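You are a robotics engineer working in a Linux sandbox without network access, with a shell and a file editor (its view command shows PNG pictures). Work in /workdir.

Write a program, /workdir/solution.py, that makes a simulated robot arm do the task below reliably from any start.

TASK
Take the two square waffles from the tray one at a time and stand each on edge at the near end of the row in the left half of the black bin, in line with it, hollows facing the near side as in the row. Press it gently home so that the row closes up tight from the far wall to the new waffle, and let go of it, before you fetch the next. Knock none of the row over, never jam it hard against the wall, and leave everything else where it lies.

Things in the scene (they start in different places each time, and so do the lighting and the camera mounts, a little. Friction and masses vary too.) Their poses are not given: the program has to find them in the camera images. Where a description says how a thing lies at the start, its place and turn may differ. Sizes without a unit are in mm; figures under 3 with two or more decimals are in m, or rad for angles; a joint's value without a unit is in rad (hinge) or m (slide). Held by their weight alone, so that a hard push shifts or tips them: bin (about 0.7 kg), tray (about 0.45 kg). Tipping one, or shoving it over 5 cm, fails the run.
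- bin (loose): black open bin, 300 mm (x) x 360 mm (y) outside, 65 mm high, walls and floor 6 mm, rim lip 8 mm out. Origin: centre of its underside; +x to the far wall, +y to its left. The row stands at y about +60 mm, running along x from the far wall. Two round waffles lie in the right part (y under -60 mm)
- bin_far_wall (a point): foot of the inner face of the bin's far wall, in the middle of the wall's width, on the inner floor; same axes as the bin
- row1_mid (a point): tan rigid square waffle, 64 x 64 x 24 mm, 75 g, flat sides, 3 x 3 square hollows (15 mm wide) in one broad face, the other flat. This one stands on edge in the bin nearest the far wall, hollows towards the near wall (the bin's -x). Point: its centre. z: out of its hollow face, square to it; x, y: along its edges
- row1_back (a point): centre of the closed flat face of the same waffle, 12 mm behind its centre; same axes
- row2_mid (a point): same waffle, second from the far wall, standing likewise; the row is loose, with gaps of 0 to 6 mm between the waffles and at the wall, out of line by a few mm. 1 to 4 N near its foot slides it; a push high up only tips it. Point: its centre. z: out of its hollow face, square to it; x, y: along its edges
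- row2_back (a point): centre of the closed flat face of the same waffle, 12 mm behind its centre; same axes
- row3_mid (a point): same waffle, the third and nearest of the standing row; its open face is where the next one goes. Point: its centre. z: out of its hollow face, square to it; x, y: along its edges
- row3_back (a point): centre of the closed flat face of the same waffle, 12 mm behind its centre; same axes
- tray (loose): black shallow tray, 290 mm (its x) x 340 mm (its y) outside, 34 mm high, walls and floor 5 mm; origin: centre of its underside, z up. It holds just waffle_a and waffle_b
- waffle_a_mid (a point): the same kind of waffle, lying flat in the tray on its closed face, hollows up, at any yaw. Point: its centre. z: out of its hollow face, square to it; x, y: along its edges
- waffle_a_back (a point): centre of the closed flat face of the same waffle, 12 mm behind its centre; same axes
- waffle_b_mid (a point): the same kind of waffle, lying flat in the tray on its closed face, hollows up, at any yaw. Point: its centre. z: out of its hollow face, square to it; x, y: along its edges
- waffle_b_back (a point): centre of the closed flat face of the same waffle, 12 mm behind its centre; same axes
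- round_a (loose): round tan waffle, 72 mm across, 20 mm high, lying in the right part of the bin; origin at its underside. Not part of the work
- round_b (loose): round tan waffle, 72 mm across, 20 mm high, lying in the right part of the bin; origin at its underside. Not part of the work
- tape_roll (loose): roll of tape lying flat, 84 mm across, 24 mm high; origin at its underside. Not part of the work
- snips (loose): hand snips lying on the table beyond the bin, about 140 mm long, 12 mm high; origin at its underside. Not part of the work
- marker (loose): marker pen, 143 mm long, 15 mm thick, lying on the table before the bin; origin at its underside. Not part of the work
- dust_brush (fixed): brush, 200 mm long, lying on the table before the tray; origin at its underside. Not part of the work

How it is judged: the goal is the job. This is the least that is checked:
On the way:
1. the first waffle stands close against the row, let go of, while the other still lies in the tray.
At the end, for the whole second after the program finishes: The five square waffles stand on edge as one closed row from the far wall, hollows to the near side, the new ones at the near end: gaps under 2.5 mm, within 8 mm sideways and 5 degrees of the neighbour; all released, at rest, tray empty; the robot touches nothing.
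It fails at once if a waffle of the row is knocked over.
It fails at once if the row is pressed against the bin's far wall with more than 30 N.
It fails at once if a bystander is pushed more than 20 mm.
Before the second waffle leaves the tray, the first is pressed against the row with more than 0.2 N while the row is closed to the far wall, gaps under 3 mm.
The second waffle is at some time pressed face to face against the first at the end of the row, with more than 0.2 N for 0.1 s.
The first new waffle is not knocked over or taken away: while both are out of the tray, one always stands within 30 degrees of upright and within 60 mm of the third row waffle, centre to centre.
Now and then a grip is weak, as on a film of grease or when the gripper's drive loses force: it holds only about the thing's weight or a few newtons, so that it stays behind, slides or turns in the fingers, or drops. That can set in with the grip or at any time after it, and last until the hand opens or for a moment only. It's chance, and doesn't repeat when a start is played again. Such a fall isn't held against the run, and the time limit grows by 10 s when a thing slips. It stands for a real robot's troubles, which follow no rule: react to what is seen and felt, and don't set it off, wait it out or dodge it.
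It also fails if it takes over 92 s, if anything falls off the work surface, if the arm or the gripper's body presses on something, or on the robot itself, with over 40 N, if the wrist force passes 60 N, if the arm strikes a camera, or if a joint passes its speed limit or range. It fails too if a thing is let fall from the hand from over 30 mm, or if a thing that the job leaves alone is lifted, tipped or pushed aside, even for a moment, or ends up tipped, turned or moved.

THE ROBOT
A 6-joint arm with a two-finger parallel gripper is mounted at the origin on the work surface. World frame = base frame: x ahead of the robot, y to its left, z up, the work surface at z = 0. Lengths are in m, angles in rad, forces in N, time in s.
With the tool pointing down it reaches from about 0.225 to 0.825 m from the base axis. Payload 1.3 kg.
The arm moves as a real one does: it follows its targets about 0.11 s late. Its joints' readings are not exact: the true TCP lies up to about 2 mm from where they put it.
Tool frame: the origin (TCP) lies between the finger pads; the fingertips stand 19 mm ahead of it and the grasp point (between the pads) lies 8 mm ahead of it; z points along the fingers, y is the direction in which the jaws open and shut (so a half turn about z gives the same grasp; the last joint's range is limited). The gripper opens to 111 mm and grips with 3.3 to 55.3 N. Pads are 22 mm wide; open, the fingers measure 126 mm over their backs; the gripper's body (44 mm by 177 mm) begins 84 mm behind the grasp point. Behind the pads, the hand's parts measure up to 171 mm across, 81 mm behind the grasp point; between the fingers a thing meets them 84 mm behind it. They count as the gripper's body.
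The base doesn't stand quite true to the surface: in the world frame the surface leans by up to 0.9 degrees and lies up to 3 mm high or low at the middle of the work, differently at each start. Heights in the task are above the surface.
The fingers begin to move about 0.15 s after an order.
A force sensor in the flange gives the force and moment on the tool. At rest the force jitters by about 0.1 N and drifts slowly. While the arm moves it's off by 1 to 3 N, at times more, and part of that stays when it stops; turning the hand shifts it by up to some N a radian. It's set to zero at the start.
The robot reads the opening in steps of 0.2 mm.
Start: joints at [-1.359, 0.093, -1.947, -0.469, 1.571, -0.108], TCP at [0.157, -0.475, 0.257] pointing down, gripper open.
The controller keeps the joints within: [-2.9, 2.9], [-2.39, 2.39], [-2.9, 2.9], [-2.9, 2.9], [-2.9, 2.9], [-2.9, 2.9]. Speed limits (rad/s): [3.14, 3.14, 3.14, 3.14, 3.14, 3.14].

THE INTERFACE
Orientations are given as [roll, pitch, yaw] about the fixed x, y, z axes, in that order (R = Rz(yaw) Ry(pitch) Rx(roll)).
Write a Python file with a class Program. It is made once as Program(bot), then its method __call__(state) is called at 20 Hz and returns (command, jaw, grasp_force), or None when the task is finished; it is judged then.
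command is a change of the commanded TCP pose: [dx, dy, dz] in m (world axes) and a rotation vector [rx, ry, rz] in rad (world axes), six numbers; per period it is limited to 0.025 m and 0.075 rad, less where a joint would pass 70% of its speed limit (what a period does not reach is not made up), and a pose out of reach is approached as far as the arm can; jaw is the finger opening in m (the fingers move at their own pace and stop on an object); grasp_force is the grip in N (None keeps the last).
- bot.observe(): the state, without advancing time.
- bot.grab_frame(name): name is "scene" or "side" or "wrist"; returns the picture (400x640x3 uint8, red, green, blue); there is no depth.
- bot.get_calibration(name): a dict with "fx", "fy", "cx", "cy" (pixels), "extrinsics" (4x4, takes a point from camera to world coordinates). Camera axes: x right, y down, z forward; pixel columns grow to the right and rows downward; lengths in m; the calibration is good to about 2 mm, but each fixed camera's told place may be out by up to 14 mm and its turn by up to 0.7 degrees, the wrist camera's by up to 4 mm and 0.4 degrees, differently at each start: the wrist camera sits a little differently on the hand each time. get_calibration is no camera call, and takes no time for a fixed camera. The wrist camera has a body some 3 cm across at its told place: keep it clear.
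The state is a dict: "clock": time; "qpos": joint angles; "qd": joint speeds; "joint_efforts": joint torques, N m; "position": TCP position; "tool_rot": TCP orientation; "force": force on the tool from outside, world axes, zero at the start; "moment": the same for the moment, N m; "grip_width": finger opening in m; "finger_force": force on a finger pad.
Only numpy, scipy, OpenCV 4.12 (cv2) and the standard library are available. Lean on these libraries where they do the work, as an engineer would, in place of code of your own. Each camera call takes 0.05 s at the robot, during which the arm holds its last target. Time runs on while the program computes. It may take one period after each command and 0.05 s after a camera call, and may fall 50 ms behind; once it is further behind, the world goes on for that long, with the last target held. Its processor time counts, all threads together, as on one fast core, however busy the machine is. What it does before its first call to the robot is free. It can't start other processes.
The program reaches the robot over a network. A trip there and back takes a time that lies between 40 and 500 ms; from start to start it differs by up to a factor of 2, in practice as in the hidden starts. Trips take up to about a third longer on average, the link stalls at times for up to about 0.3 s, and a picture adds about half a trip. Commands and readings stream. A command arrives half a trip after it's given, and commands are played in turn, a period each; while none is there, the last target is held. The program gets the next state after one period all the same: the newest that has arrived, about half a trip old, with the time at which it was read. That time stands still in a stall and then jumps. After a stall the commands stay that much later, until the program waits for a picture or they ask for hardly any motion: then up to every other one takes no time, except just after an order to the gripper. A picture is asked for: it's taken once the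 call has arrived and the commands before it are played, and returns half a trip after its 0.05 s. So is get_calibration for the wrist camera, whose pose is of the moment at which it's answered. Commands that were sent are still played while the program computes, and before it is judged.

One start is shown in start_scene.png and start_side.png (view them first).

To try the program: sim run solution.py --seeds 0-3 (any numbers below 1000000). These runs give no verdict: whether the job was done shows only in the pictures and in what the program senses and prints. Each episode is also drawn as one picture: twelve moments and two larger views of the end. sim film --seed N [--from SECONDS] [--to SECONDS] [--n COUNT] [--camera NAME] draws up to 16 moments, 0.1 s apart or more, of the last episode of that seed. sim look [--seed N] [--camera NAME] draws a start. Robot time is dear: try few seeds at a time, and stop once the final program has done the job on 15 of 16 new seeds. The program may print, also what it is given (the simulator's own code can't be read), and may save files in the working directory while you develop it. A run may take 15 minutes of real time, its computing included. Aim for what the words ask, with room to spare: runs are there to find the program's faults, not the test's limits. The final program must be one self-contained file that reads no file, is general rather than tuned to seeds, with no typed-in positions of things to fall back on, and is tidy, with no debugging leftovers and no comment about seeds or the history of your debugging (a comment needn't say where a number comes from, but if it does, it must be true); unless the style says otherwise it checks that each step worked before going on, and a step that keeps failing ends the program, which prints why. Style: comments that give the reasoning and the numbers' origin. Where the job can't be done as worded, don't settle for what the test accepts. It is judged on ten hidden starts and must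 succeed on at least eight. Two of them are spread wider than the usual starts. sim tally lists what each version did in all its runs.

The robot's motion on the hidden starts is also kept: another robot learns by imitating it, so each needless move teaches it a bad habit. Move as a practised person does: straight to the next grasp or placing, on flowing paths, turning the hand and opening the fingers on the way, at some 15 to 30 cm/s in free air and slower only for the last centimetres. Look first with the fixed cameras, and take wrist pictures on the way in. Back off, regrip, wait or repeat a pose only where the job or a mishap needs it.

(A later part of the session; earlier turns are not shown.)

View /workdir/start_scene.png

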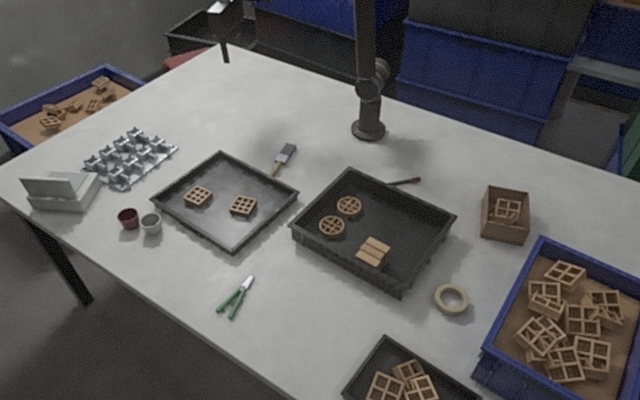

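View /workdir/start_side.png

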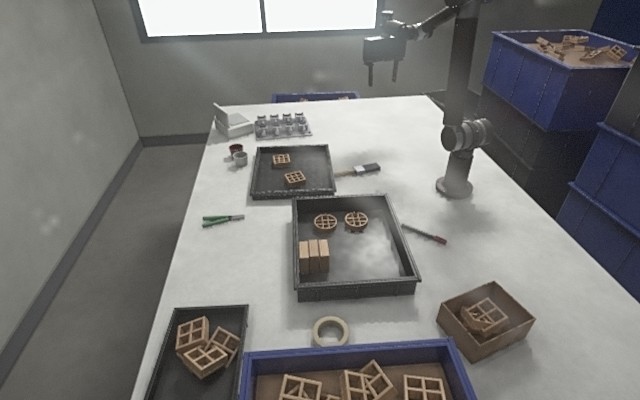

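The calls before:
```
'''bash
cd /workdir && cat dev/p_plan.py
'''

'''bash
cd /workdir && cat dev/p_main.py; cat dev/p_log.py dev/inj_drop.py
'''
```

```text


# ======================================================================================
# Planning grasps and paths
# ======================================================================================

OPEN = 84 * MM          # 10 mm to spare on each side of a waffle
NARROW = 73 * MM        # for a fallen waffle that is hemmed in
WIDE = 100 * MM         # for leaving the row, and for looking between the fingers
TIP_ROOM = 5 * MM       # fingertips stay this far short of the waffle's far face: floor or row
LEAN = 1.5 * DEG        # the waffle is set foot first, as a push high up would only tip the row
SKIM = 2 * MM           # height above the bin's floor while pressing, so as not to drag the bin
STANDOFF = 6 * MM       # gap to the row at which the press begins
HOVER = np.array([-60 * MM, 0, 40 * MM])   # from there back to where row and held waffle show apart
LOOK_ABOVE = 90 * MM    # height above a grasp from which its waffle is measured
CAMERA_RADIUS = 20 * MM
CLUTTER = 50 * MM       # room kept over the table beside the containers, where other things lie


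def grasps(tilts):
    """Tool poses in a waffle's frame, across two of its narrow sides, shape (tilt, side, flip, 4, 4).
    A tilt is the hand's angle from the vertical, towards the hollows, were the waffle standing: one
    grasp has to suit it both lying and standing, so near 45 degrees the hand leans equally in both."""
    s, c = np.sin(tilts), np.cos(tilts)
    zero = np.zeros_like(s)
    z, x = np.stack([-c, zero, -s], -1), np.stack([s, zero, -c], -1)
    # The grasp point (8 mm ahead of the TCP) lies as deep as TIP_ROOM allows, and a little towards
    # the edge that will be on top, which lifts the wrist clear of the bin's near wall.
    height = np.sign(s) * ((TIP - 8 * MM) * np.abs(s) + PAD_HALF * c + TIP_ROOM - HALF[2])
    G = pose(np.stack([8 * MM * c, zero, height], -1) - 8 * MM * z, np.stack([x, np.cross(z, x), z], -1))
    return SQUARE[None, :, None] @ G[:, None, None] @ pose(R=turn(2, [0, np.pi]))[None, None]


SQUARE = pose(R=turn(2, np.arange(4) * np.pi / 2))   # a waffle's four equal turns


class Planner:
    def __init__(self, world, camera):
        self.world, self.camera = world, camera
        self.q_now = Q_START

    def hand(self, width):
        """Points on the fingers' and the body's edges, in the tool frame."""
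        y = width / 2
        fingers = [(x, s * (y + dy), z) for x in (-PAD_HALF, PAD_HALF) for s in (-1, 1)
                   for z in np.linspace(TIP, BODY_Z, 9) for dy in (0, FINGER + (TIP - z) * 0.04)]
        body = [(x, y, z) for x in (-BODY_HALF[0], BODY_HALF[0]) for y in np.linspace(-1, 1, 13) * BODY_HALF[1]
                for z in (BODY_Z, BODY_Z - 0.04)]
        return np.array(fingers + body)

    def distances(self, tools, q, width, held=None, solids=None):
        """Distance from robot (and held waffle, given in the tool frame) to each solid, per pose.
        Camera and wrist housings count as balls, whose radii come from the description and pictures."""
        local = self.hand(width)
        if held is not None:
            local = np.vstack([local, apply(held, np.array(list(itertools.product(
                np.linspace(-1, 1, 5), np.linspace(-1, 1, 5), (-1, 1)))) * HALF)])
        _, first, second = np.moveaxis(link_ends(np.nan_to_num(q)), -2, 0)
        beside = turn(2, np.nan_to_num(q[:, 0]))[:, :, 1] * SIDE_OFFSET
        balls = np.stack([apply(tools, self.camera[None, :3, 3])[:, 0], second, (first + second) / 2,
                          0.75 * first + 0.25 * second, first, first - beside, first - 1.4 * beside], 1)
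        points = np.concatenate([apply(tools, local), balls], 1).astype(np.float32)
        radii = np.append(np.zeros(len(local)), [CAMERA_RADIUS] + [34 * MM] * 6).astype(np.float32)
        result = []
        for T, half in solids or self.world.solids():
            T = inv(T).astype(np.float32)
            over = np.abs(T[:3, :3] @ points.reshape(-1, 3).T + T[:3, 3:]) - half[:, None].astype(np.float32)
            gap = np.sqrt(np.sum(np.maximum(over, 0) ** 2, 0)) + np.minimum(over.max(0), 0)
            result.append((gap.reshape(len(tools), -1) - radii).min(1))
        return np.stack(result, 1)

    def pose_cost(self, tools, width, solids=None):
        """How awkward each tool pose is (about 1 for a noticeable drawback, inf if impossible), and
        its joint angles."""
        q = inverse(tools)
        # Room to the joint limits, to the stretched elbow and to the two straight-wrist poses.
        room = np.column_stack([Q_LIMIT - np.abs(q), -q[:, 2] - 0.15, np.minimum(q[:, 4], np.pi - q[:, 4]) - 0.2])
        cost = np.full(len(tools), np.inf)
        ok = np.all(room > 0.08, 1)
        if ok.any():
            gaps = self.distances(tools[ok], q[ok], width, solids=solids)
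            eye = apply(tools[ok], self.camera[None, :3, 3])[:, 0]
            off_tray = np.any(np.abs(apply(inv(self.world.tray), eye)[:, :2]) > TRAY_HALF, 1)
            low = np.maximum(0, CLUTTER + CAMERA_RADIUS - eye[:, 2] + self.world.tray[2, 3]) * off_tray
            cost[ok] = np.where(gaps.min(1) > 1.5 * MM,
                                np.sum((np.maximum(0, 16 * MM - gaps) / (7 * MM)) ** 2, 1) + (low / (4 * MM)) ** 2
                                + np.sum((np.maximum(0, 0.33 - room[ok]) / 0.12) ** 2, 1), np.inf)
        return cost, q

    def placing(self, G):
        """Tool poses at which the grasps G (x of the waffle's frame up) hover and begin the press."""
        bin_ = self.world.bin[:3, :3]
        slot = shifted(self.world.slot(STANDOFF), UP * SKIM) @ pose(R=turn(1, -LEAN))
        return shifted(slot @ G, bin_ @ HOVER), slot @ G

    def placing_cost(self, G):
        hover, start = self.placing(G)
        # The wrist hangs behind the bin's near wall and comes closest to it at the end of the press.
        end = shifted(start, self.world.bin[:3, 0] * (STANDOFF + self.world.slack() + 3 * MM))
        (cost, q), (hover_cost, _) = self.pose_cost(end, OPEN, self.world.solids(row=False)), self.pose_cost(hover, OPEN)
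        return cost + 0.3 * hover_cost, q

    def picking_cost(self, tools, opening=OPEN):
        cost, q = self.pose_cost(tools, opening)
        above = inverse(shifted(tools, UP * LOOK_ABOVE))
        return np.where(np.all(np.abs(above) < Q_LIMIT - 0.05, 1), cost, np.inf), q

    def direct_grasp(self, waffle):
        """The best grasp that takes the waffle straight to the row: cost, and the waffle's pose turned
        so that its x is the edge that will point up, and the tool pose in that frame."""
        flat = abs(waffle[2, 2]) > 0.9
        tilts = np.arange(34, 47, 1.5) * DEG if flat else np.arange(9, 50, 4) * DEG
        G = grasps(tilts)[:, 0].reshape(-1, 4, 4)
        place_cost, q_place = self.placing_cost(G)
        # A flatter hand brings the camera down towards the tray; a steeper one, the wrist to the bin.
        place_cost += np.repeat(((tilts - 41 * DEG) / (6 * DEG if flat else 8 * DEG)) ** 2, 2)
        G, q_place, place_cost = (a[np.isfinite(place_cost)] for a in (G, q_place, place_cost))
        best = (np.inf, None, None)
        for side in waffle @ SQUARE:
            if len(G) and abs(side[2, 1]) < 0.6:   # the jaws close about level
                cost, q = self.picking_cost(side @ G)
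                cost = cost + place_cost + np.nan_to_num(np.abs(q - self.q_now).max(1) + np.abs(q - q_place).max(1))
                if cost.min() < best[0]:
                    best = (cost.min(), side, G[cost.argmin()])
        return best

    def set_downs(self, G):
        """Resting poses into which a waffle held with G can be put, best first: flat and hollows up
        for choice, as it lay at the start, else on edge. Yields each pose with its cost."""
        world = self.world
        spots = [(world.tray @ [x, y, TRAY_WALL, 1])[:3] for x in (-0.06, 0, 0.06) for y in (-0.08, 0, 0.08)]
        spots += [(world.bin @ [x, 0.05, BIN_WALL, 1])[:3] for x in (-0.06, -0.02)]
        others = np.array([T[:3, 3] for T in world.loose + world.row_poses()])
        spots = [p for p in spots if np.linalg.norm(others - p, axis=1).min() > 0.075]
        lies = [np.eye(3)] + [STANDING @ side[:3, :3] for side in SQUARE] + [turn(0, np.pi)]
        yaws = turn(2, np.arange(0, 360, 30) * DEG) @ world.bin[:3, :3]
        options = []
        for R, drawback in zip(lies, (0, 2, 2, 2, 2, 8)):
            if (R @ G[:3, 2])[2] < -0.45:   # the hand must come from above
                height = np.abs(R[2]) @ HALF + SKIM
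                rests = pose(np.array(spots)[:, None] + UP * height, (yaws @ R)[None]).reshape(-1, 4, 4)
                cost, q = self.picking_cost(rests @ G)
                options += zip(cost + drawback + np.abs(q - self.q_now).max(1), rests)
        return sorted((option for option in options if np.isfinite(option[0])), key=lambda option: option[0])

    def indirect_grasp(self, waffle):
        """For a waffle that cannot go straight to the row: a grasp, its opening, and a resting pose from
        which it can, or failing that one which is a step nearer. Where it is hemmed in, the fingers
        open less and take it off centre."""
        centred = grasps(np.arange(-90, 91, 7.5) * DEG).reshape(-1, 4, 4)
        centred = centred[((waffle @ centred)[:, 2, 2] < -0.5) & (np.abs((waffle @ centred)[:, 2, 1]) < 0.75)]
        edgewise = np.cross(centred[:, :3, 1], UP)
        for opening, offsets in ((OPEN, [0]), (NARROW, [-0.018, -0.009, 0, 0.009, 0.018])):
            G = np.concatenate([shifted(centred, offset * edgewise) for offset in offsets])
            cost, q = self.picking_cost(waffle @ G, opening)
            # From the hollow side it can be laid hollows up; from the closed side only stood on edge,
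            # and that only if the hand leans well towards one edge.
            tilt = np.arcsin(np.clip(-G[:, 2, 2], -1, 1)) / DEG
            cost = cost + np.nan_to_num(np.abs(q - self.q_now).max(1)) + np.select([tilt > 35, tilt > -55], [0, 4], 20)
            for k in np.argsort(cost)[:4]:
                if cost[k] < (30 if opening == OPEN else np.inf):
                    rest = self.best_set_down(G[k])
                    if rest is not None:
                        return G[k], opening, rest
        raise Failure("the waffle lies where the hand cannot grasp it")

    def best_set_down(self, G):
        options = self.set_downs(G)[:10]
        if not options:
            return None
        after = [cost + min(self.direct_grasp(rest)[0], 50) for cost, rest in options]
        return options[int(np.argmin(after))][1]

    def viewpoint(self, target, towards=None):
        """A tool pose near the present one from which the camera looks down at `target` from 27 cm, with
        the fingers out of the way; if given, from 30 degrees to the side of `towards` or its opposite."""
        sides = [UP] if towards is None else [0.87 * UP + 0.5 * s * towards for s in (-1, 1)]
        options = []
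        for side, yaw in itertools.product(sides, np.arange(0, 360, 20) * DEG):
            across = np.cross(turn(2, yaw)[:, 0], side)
            across /= np.linalg.norm(across)
            R = np.column_stack([across, np.cross(-side, across), -side]) @ turn(0, -6 * DEG)
            options.append(pose(target + 0.27 * side, R) @ inv(self.camera))
        options = np.array(options)
        cost, q = self.pose_cost(options, WIDE)
        solids = self.world.containers()
        hidden = [any(blocked(eye, target[None], *solid)[0] for solid in solids) for eye in target + 0.27 * np.array(sides)]
        cost = cost + np.nan_to_num(np.linalg.norm(q - self.q_now, axis=1)) + 3 * np.repeat(hidden, 18)
        if not np.isfinite(cost.min()):
            raise Failure("the waffle fell where the arm cannot look at it")
        return options[cost.argmin()]

    def path(self, start, goal, width, leave=np.zeros(3), arrive=np.zeros(3), held=None, turning=(0.0, 1.0)):
        """Poses along one smooth curve that sets off along `leave`, comes in from `arrive`, and arches
        no higher than it must. The hand turns, joint-wise evenly, over the part `turning` of it."""
        u = np.linspace(0, 1, 61)
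        blend = np.clip((u - turning[0]) / (turning[1] - turning[0]), 0, 1)
        blend = 0.5 * (blend + blend * blend * (3 - 2 * blend))
        q0, q1 = inverse(start), inverse(goal)
        if np.isnan(q1).any():
            raise Failure("a pose is out of reach")
        R = forward(q0 + blend[:, None] * (q1 - q0))[:, :3, :3]
        a, b = start[:3, 3], goal[:3, 3]
        best = (-np.inf, None)
        for arch in (0, 0.02, 0.04, 0.07, 0.1, 0.14, 0.2):
            c, d = a + leave, b + arrive
            points = [a, c, (2 * c + d) / 3 + UP * arch, (c + 2 * d) / 3 + UP * arch, d, b]
            tools = pose(BSpline([0] * 4 + [1 / 3, 2 / 3] + [1] * 4, points, 3)(u), R)
            q = inverse(tools)
            if not np.all(np.abs(q) < Q_LIMIT - 0.02):
                continue
            # 20 mm of room on the way; near the ends, as much as those allow.
            gaps = self.distances(tools[::2], q[::2], width, held)
            p = tools[::2, None, :3, 3]
            wanted = np.minimum(0.02, np.minimum(gaps[0] + 0.2 * np.linalg.norm(p - a, axis=2),
                                                 gaps[-1] + 0.2 * np.linalg.norm(p - b, axis=2)))
            margin = (gaps - wanted).min()
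            if margin > best[0]:
                best = (margin, tools)
            if margin > -4 * MM:
                break
        if best[0] < -15 * MM:
            raise Failure("no free path")
        return best[1]


def timed(tools, first, last, stop=True, top=0.28):
    """Resamples a path to one pose per period. The speed is `first` and `last` (m/s) at its ends and
    grows with the distance from them up to `top`; turning and joint speeds stay well within their
    limits, so that no command is clipped; it starts with a ramp, and if told to `stop`, ends with one."""
    p, R = tools[:, :3, 3], Rotation.from_matrix(tools[:, :3, :3])
    step = np.linalg.norm(np.diff(p, axis=0), axis=1)
    s = np.cumsum(step) - step / 2
    speed = np.minimum(top, np.minimum(first + 4 * s, last + 4 * (step.sum() - s)))
    needs = [step / speed, (R[1:] * R[:-1].inv()).magnitude() / 1.2,
             np.abs(np.diff(inverse(tools), axis=0)).max(1) / 1.6]
    clock = np.append(0, np.cumsum(np.linalg.norm(needs, 4, axis=0) + 1e-9))
    ramp = min(0.3, 0.1 + clock[-1])
    count = int(np.ceil((clock[-1] + (ramp if stop else ramp / 2)) / PERIOD))
    t = (np.arange(count) + 0.5) * PERIOD
    rate = np.sin(np.pi / 2 * np.minimum(1, (np.minimum(t, t[::-1]) if stop else t) / ramp)) ** 2
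    when = np.minimum(np.cumsum(rate) / rate.sum(), 1) * clock[-1]
    return pose(np.column_stack([np.interp(when, clock, axis) for axis in p.T]), Slerp(clock, R)(when).as_matrix())
```

```text


# ======================================================================================
# The job
# ======================================================================================

GRIP = 35.0             # N: the pads must also hold the moment of a push at the waffle's foot
SHUT = 45 * MM          # jaw order while holding; if the fingers get there, the waffle has gone
PRESS = 3.0             # N: least force that counts as pressed; the bin itself slides from 4.5 N on
OVERTRAVEL = 9 * MM     # past the expected stop, to cover the picture's error and the arm's give
BUMP = 14.0             # N: a sudden change this large is more than the sensor's error in motion
AWKWARD = 25            # planner's cost above which a grasp isn't worth the risk
TRIES = 7               # grasps per waffle; turning a fallen one over takes up to three


class Mishap(Exception):
    """Something went wrong that a fresh look at the waffle may put right."""


class Program:
    """The job is written as generators, which yield one command per period."""

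    def __init__(self, bot):
        self.bot = bot
        self.steps = self.job()
        self.forces = []
        self.jaw = OPEN
        self.held = None            # pose of the held waffle in the tool frame
        self.leave = np.zeros(3)    # way the hand must first go, while it is still round a waffle
        self.last_seen = None       # pose in which the present waffle last lay
        self.lost_at = None         # where it left the fingers

    def __call__(self, state):
        self.state = state
        self.forces.append(np.array(state["force"]))
        try:
            return next(self.steps, None)
        except Failure as failure:
            self.report(f"stopping, because {failure}")
            return None

    def report(self, what):
        print(f"{self.state['clock']:.1f} s: {what}")

    # ---- Moving ----

    def command(self, target):
        """The step to a new commanded pose. Commands are relative, so their sum is kept here."""
        step = np.append(target[:3, 3] - self.target[:3, 3],
                         Rotation.from_matrix(target[:3, :3] @ self.target[:3, :3].T).as_rotvec())
        self.target = target
        self.planner.q_now = inverse(target)
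        return step, self.jaw, GRIP

    def force(self, count=3, ago=0):
        return np.mean(self.forces[max(0, len(self.forces) - ago - count):max(1, len(self.forces) - ago)], 0)

    def wait(self, done, limit):
        """Holds still until done() or for `limit` seconds."""
        for _ in range(round(limit / PERIOD)):
            if done():
                return True
            yield self.command(self.target)
        return done()

    def settle(self, within):
        """The arm trails its target by the link's delay, its own lag and the play in its joints."""
        yield from self.wait(lambda: np.linalg.norm(self.state["position"] - self.target[:3, 3]) < within
                             and np.abs(self.state["qd"]).max() < 0.03, 1.0)

    def check_grip(self):
        if self.held is not None and self.state["grip_width"] < 2 * HALF[1] - 6 * MM:
            self.lost_at = (tool_pose(self.state) @ self.held)[:3, 3]
            raise Mishap("the waffle slipped out of the fingers")

    def move(self, goal, first=0.2, last=0.2, stop=True, jaw=None, **shape):
        """Follows a planned path, setting the opening to `jaw` halfway. Brakes and raises a Mishap if
        the waffle is lost or the hand bumps into something."""
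        jaw = jaw or self.jaw
        width = jaw if self.held is None else 2 * HALF[1]
        tools = timed(self.planner.path(self.target, goal, width, held=self.held, **shape), first, last, stop)
        for k, tool in enumerate(tools):
            try:
                self.check_grip()
            except Mishap:
                for share in (0.7, 0.4, 0.15):
                    yield self.command(shifted(self.target, share * (tool - tools[max(k - 1, 0)])[:3, 3]))
                raise
            if k > 2 and np.linalg.norm(self.force(2) - self.force(3, ago=6)) > BUMP:
                for earlier in tools[max(0, k - 14):k][::-1]:
                    yield self.command(earlier)
                raise Mishap("the hand bumped into something")
            if 2 * k >= len(tools) - 1:
                self.jaw = jaw
            yield self.command(tool)

    def look(self):
        """A wrist picture, placed by the joint readings that come with it."""
        yield from self.settle(9 * MM)
        image = self.bot.grab_frame("wrist")
        state = self.bot.observe()
        tool = tool_pose(state)
        view = View(image, self.lens, tool @ self.planner.camera)
        hide_hand(view, tool, state["grip_width"])
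        return view, tool

    def release(self, width):
        self.held, self.jaw, self.leave = None, width, UP * 0.06
        if not (yield from self.wait(lambda: self.state["grip_width"] > min(width, OPEN) - 4 * MM, 2.0)):
            raise Failure("the fingers do not open")

    def away(self):
        """Direction in which the open hand leaves a waffle: up and back along the fingers."""
        return 0.045 * UP - 0.035 * self.target[:3, 2]

    # ---- The steps ----

    def job(self):
        scene = self.bot.get_calibration("scene")
        world_view = View(self.bot.grab_frame("scene"), scene, scene["extrinsics"])
        image, self.lens = self.bot.grab_frame("wrist"), self.bot.get_calibration("wrist")
        state = self.bot.observe()
        told = inv(tool_pose(state)) @ self.lens["extrinsics"]
        camera = calibrate_wrist(View(image, self.lens, told), told, state["grip_width"])
        self.world = World(world_view)
        self.planner = Planner(self.world, camera)
        # The arm starts sagging some mm within its joints' play; its target is the stated start pose.
        at_start = np.abs(state["qpos"] - Q_START).max() < 0.04
        self.target = forward(Q_START) if at_start else tool_pose(state)

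        while self.world.loose:
            yield from self.deliver(self.next_waffle())
        yield from self.move(shifted(self.target, 1.5 * self.away()), first=0.05)

    def next_waffle(self):
        """Takes the waffle that is easiest to grasp off the list of loose ones."""
        waffles, costs = self.world.loose, []
        for k, waffle in enumerate(waffles):
            self.world.loose = waffles[:k] + waffles[k + 1:]
            costs.append(self.planner.direct_grasp(waffle)[0] if len(waffles) > 1 else 0)
        k = int(np.argmin(costs))
        self.world.loose = waffles[:k] + waffles[k + 1:]
        return waffles[k]

    def deliver(self, guess):
        """Brings one waffle home, from wherever it comes to lie on the way."""
        self.last_seen, waffle = guess, None
        for attempt in range(TRIES):
            try:
                if attempt == 0:
                    waffle = yield from self.measure(guess)
                elif waffle is None:
                    waffle = yield from self.find_again()
                waffle = yield from self.advance(waffle)
                if waffle is None:
                    return
            except Mishap as mishap:
                self.report(mishap)
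                waffle = None
        raise Failure(f"a waffle is still not in the row after {TRIES} tries")

    def advance(self, waffle):
        """Grasps the waffle and takes it as far as that grasp allows. Returns None if it is home, or
        else the pose in which it was left."""
        self.last_seen = waffle
        cost, side, G = self.planner.direct_grasp(waffle)
        if cost > AWKWARD:
            self.report("the waffle has to be laid another way first")
            G, opening, rest = self.planner.indirect_grasp(waffle)
            yield from self.grasp(waffle, G, opening)
            return (yield from self.set_down(rest))
        yield from self.grasp(side, G, OPEN)
        if not self.stands_at_row(side) and not (yield from self.carry()):
            self.report("the waffle has shifted in the fingers")
            return (yield from self.set_down(self.planner.best_set_down(inv(self.held))))
        felt = yield from self.press()
        return (yield from self.let_go(felt))

    def travel(self, goal, done_turning=1.0, **options):
        """Moves the empty hand; if it is still round a waffle, it first draws clear of that."""
        leave, self.leave = self.leave, np.zeros(3)
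        yield from self.move(goal, first=0.08 if leave.any() else 0.2, leave=leave,
                             turning=(0.15 if leave.any() else 0, done_turning), **options)

    def measure(self, guess):
        """Goes to just above the grasp of a waffle that lies flat, and measures it from there."""
        _, side, G = self.planner.direct_grasp(guess)
        with self.world.including(guess):
            yield from self.travel(self.planner.viewpoint(guess[:3, 3]) if side is None
                                   else shifted(side @ G, UP * LOOK_ABOVE))
        view, _ = yield from self.look()
        waffle = self.world.measure_in_tray(view, guess)
        if waffle is None:
            raise Mishap("the waffle isn't lying as expected")
        return waffle

    def grasp(self, waffle, G, opening):
        goal = waffle @ G
        offset = inv(self.target) @ goal
        distance = np.linalg.norm(offset[:3, 3])
        if distance < 0.04 and abs(offset[1, 3]) < 8 * MM and offset[1, 1] > np.cos(8 * DEG):
            # The fingers are on either side of it already.
            self.jaw, self.leave = opening, np.zeros(3)
            yield from self.move(goal, 0.05, 0.035)
        else:
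            self.jaw = max(opening, OPEN) if self.leave.any() else opening
            with self.world.including(waffle):
                yield from self.travel(goal, 0.75, last=0.035, arrive=UP * min(0.05, distance / 3), jaw=opening)
        yield from self.settle(2.5 * MM)
        self.jaw = SHUT
        yield from self.wait(lambda: self.state["grip_width"] < SHUT + 5 * MM or (
            self.state["grip_width"] < 2 * HALF[1] + 3 * MM and self.state["finger_force"] > GRIP / 2), 1.0)
        if abs(self.state["grip_width"] - 2 * HALF[1]) > 3 * MM:
            yield from self.release(opening)
            raise Mishap("the fingers didn't close on the waffle's sides")
        # Closing centres the waffle and squares it to the pads; the rest stays as it was.
        self.held = inv(G)
        self.held[[0, 2], 3] = (inv(tool_pose(self.state)) @ waffle)[[0, 2], 3]

    def stands_at_row(self, waffle):
        offset = inv(self.world.slot()) @ waffle
        return (self.world.bin_measured and np.all(np.abs(offset[:3, 3]) < [6 * MM, 12 * MM, 30 * MM])
                and np.trace(offset[:3, :3]) > 1 + 2 * np.cos(8 * DEG))

    def carry(self):
        """Lifts the waffle, turns it upright on the way, and stops short of the row to see both in one
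        picture. Returns whether it still sits in the fingers so that it can be pressed home."""
        hover, _ = self.planner.placing(inv(self.held))
        yield from self.move(hover, first=0.07, last=0.15, leave=UP * 0.05, arrive=UP * 0.03, turning=(0.1, 0.95))
        view, tool = yield from self.look()
        self.check_grip()
        seen = measure_held(view, tool, tool @ self.held, self.world.row_poses())
        if seen is None:
            raise Mishap("the waffle can't be made out in the hand")
        self.held = inv(tool) @ seen
        if not self.world.measure_row(view, [seen]):
            raise Mishap("the row and the far wall can't be made out")
        G = inv(self.held)
        tips = apply(G, np.array([[x, 0, TIP] for x in (-PAD_HALF, PAD_HALF)]))
        return self.planner.placing_cost(G[None])[0][0] < AWKWARD / 2 and -HALF[2] + MM < tips[:, 2].min() < 3 * MM

    def press(self):
        """Brings the waffle to the row's end and pushes until the row is felt to stop at the wall.
        The picture says where that will be, so only the last millimetres need to be slow."""
        world, G = self.world, inv(self.held)
        ahead = world.bin[:3, 0]
        gap = np.clip((world.slot()[:3, 3] - (self.target @ self.held)[:3, 3]) @ ahead, 0, STANDOFF)
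        start = shifted(self.planner.placing(G)[1], ahead * (STANDOFF - gap))
        distance = np.linalg.norm(start[:3, 3] - self.target[:3, 3])
        # The sensor's offset changes with the hand's turn, which from here on is slight. Descent and
        # push are one motion: a halt between them would set the joints hunting within their play.
        unloaded = self.force(3)
        if distance > 10 * MM:
            yield from self.move(start, last=0.018, stop=False, arrive=-ahead * distance / 4, turning=(0, 0.6))
        else:
            yield from self.move(start, 0.02, 0.01, stop=False)
        to_go, pushes = gap + world.slack(), [0.0] * 12
        while to_go > -OVERTRAVEL:
            self.check_grip()
            load = self.force(2) - unloaded
            push = -load @ ahead
            pushes.append(push)
            # Each waffle that starts to slide adds up to 1.3 N; the wall adds some 4 N per mm.
            if push > max(PRESS, np.median(pushes[-13:-3]) + 2):
                break
            step = np.clip(to_go * 3, 6 * MM, 18 * MM) * PERIOD
            to_go -= step
            # More upward force than friction on the row's face explains means it scrapes the floor.
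            rise = 0.3 * MM if load[2] > 1.5 + 0.7 * max(push, 0) else 0
            yield self.command(shifted(self.target, ahead * step + UP * rise))
        return pushes[-1] > PRESS

    def let_go(self, felt):
        """Releases the waffle and checks the row before the hand leaves. Returns None if all is well,
        or the waffle's pose if it has to be pressed again."""
        world = self.world
        expected = inv(world.bin) @ tool_pose(self.state) @ self.held
        yield from self.release(WIDE)
        self.leave = self.away()
        world.row = [shifted(T, [FAR_WALL - (k + 0.5) * THICK - T[0, 3], 0, 0]) for k, T in enumerate(world.row)]
        world.row.append(pose([FAR_WALL - (len(world.row) + 0.5) * THICK, expected[1, 3], BIN_WALL + HALF[0]], STANDING))
        view, _ = yield from self.look()
        if not world.measure_row(view):
            self.last_seen = world.bin @ world.row.pop()
            raise Mishap("the waffle isn't standing in the row")
        new, neighbour = world.row[-1], world.row[-2]
        if felt and world.slack() < 2.5 * MM and abs(new[1, 3] - neighbour[1, 3]) < 6 * MM and abs(new[1, 2]) < 3 * DEG:
            return None
        self.report(f"the waffle isn't home ({world.slack() / MM:.1f} mm of gaps)")
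        return world.bin @ world.row.pop()

    def set_down(self, rest):
        """Puts the held waffle down in the pose `rest`, to take it anew, and returns where it lies."""
        if rest is None:
            raise Failure("there is nowhere to put the waffle down")
        goal, height = rest @ inv(self.held), 12 * MM
        yield from self.move(shifted(goal, UP * height), first=0.07, last=0.03, stop=False,
                             leave=UP * min(0.04, np.linalg.norm(goal[:2, 3] - self.target[:2, 3]) / 3),
                             arrive=UP * 0.025, turning=(0.1, 0.75))
        # It may have sagged in the fingers, so the last part goes by feel.
        unloaded = self.force(3)
        while height > 0 and (self.force(2) - unloaded)[2] < 3:
            self.check_grip()
            height -= MM
            yield self.command(shifted(self.target, -UP * MM))
        yield from self.settle(4 * MM)
        yield from self.release(OPEN)
        self.last_seen = shifted(rest, -UP * SKIM)
        view, _ = yield from self.look()
        waffle = confirm(self.world, view, self.last_seen)
        if waffle is None:
            raise Mishap("the waffle didn't stay as it was put down")
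        return waffle

    def find_again(self):
        """Exact pose of the waffle after a mishap. If it stayed behind, it shows from where the hand is.
        If not, the hand looks down where it was lost, then into tray and bin."""
        world, near = self.world, self.last_seen[:3, 3]
        if self.held is not None:
            if self.state["grip_width"] > 2 * HALF[1] - 6 * MM:
                return (yield from self.set_down(self.planner.best_set_down(inv(self.held))))
            yield from self.release(OPEN)
            if np.linalg.norm(self.lost_at - near) < 0.06:
                view, _ = yield from self.look()
                waffle = confirm(world, view, self.last_seen)
                if waffle is not None:
                    self.leave = np.zeros(3)
                    return waffle
            near = self.lost_at
        for spot in (near, world.bin[:3, 3], world.tray[:3, 3]):
            spot = np.append(spot[:2], world.floor_under(spot) + 0.02)
            yield from self.travel(self.planner.viewpoint(spot))
            first, _ = yield from self.look()
            world.refresh(first)
            waffle = find_fallen(world, [first], spot, 0.18)
            if waffle is None:
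                continue
            if abs(waffle[2, 2]) > 0.999 and abs(waffle[2, 3] - HALF[2] - world.floor_under(waffle[:3, 3])) < 5 * MM:
                return waffle
            # A second, slanting view settles its tilt and shows a broad face of a standing waffle.
            towards = waffle[:3, 2 if abs(waffle[2, 2]) < 0.95 else 0] * [1, 1, 0]
            with world.including(waffle):
                yield from self.travel(self.planner.viewpoint(waffle[:3, 3], towards / np.linalg.norm(towards)))
            second, _ = yield from self.look()
            waffle = find_fallen(world, [first, second], waffle[:3, 3], 0.03)
            if waffle is not None:
                return waffle
        raise Failure("cannot find the waffle that fell")


import pickle, time, os
_P = Program
class Bot:
    def __init__(s,b,o): s.b,s.o=b,o
    def observe(s): return s.b.observe()
    def get_calibration(s,n):
        c=s.b.get_calibration(n); s.o.cal[n]=c; return c
    def grab_frame(s,n):
        im=s.b.grab_frame(n); o=s.o
        o.pics.append(dict(n=n,im=im,st=s.b.observe(),world=pickle.dumps(o.world.__dict__) if hasattr(o,'world') else None,held=o.held,phase=o.phase())); return im
class Program(_P):
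    def __init__(s,bot):
        s.pics=[];s.log=[];s.cal={};s.last=None; _P.__init__(s,Bot(bot,s))
    def phase(s):
        import sys
        f=sys._getframe();n=[]
        while f: n.append(f.f_code.co_name); f=f.f_back
        return '/'.join(n[2:5][::-1])
    def stack(s):
        g=s.steps;n=[]
        while g is not None and hasattr(g,'gi_code'): n.append(g.gi_code.co_name); g=g.gi_yieldfrom
        return n[1:]
    def let_go(s,felt):
        s.before=s.world.slack(); b=s.world.bin.copy(); h=(inv(b)@tool_pose(s.state)@s.held)[:3,3]
        r=yield from _P.let_go(s,felt); w=s.world
        print(f'   let_go t={s.state["clock"]:.1f} felt={felt} slack {s.before*1e3:.1f}->{w.slack()*1e3:.1f} press-x err {(h[0]-(FAR_WALL-(len(w.row)-.5+(r is not None))*THICK))*1e3:.1f} z {h[2]*1e3-38:.1f} bin moved {np.round((inv(b)@w.bin)[:3,3]*1e3,1)} y {[round(float(T[1,3])*1e3,1) for T in w.row]} yaw {[round(float(T[1,2])/DEG,1) for T in w.row]}')
        return r
    def inject(s,c): return c
    def __call__(s,st):
        try: c=_P.__call__(s,st)
        except Exception:
            import traceback; print(traceback.format_exc()); c=None
        if c is not None: c=s.inject(c)
        s.log.append((st,c,getattr(s,'target',None),s.stack()))
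        if c is None:
            try: s.pics.append(dict(n='side',im=s.bot.b.grab_frame('side'),st=st,world=pickle.dumps(s.world.__dict__),held=None,phase='end'))
            except Exception: pass
            k=int(abs(s.cal['scene']['extrinsics'][0,3])*1e8); print('KEY',k)
            pickle.dump(dict(log=s.log,pics=s.pics,cal=s.cal,camera=s.planner.camera if hasattr(s,'planner') else None),open(f'/workdir/data/k_{k}.pkl','wb'))
        return c
def inject(s,c):
    if not hasattr(s,'plan'):
        r=np.random.default_rng(int(abs(s.cal['scene']['extrinsics'][0,3])*1e8)); s.plan=(r.integers(2),r.uniform(.9,2.7)); s.n=0; s.done=0; print('inject',s.plan)
    st=s.stack()
    if 'carry' in st and len(s.world.row)==3+s.plan[0] and s.done<4:
        s.n+=1
        if s.n>s.plan[1]*20: s.done+=1; return c[0],0.067,c[2]
    return c
Program.inject=inject
```

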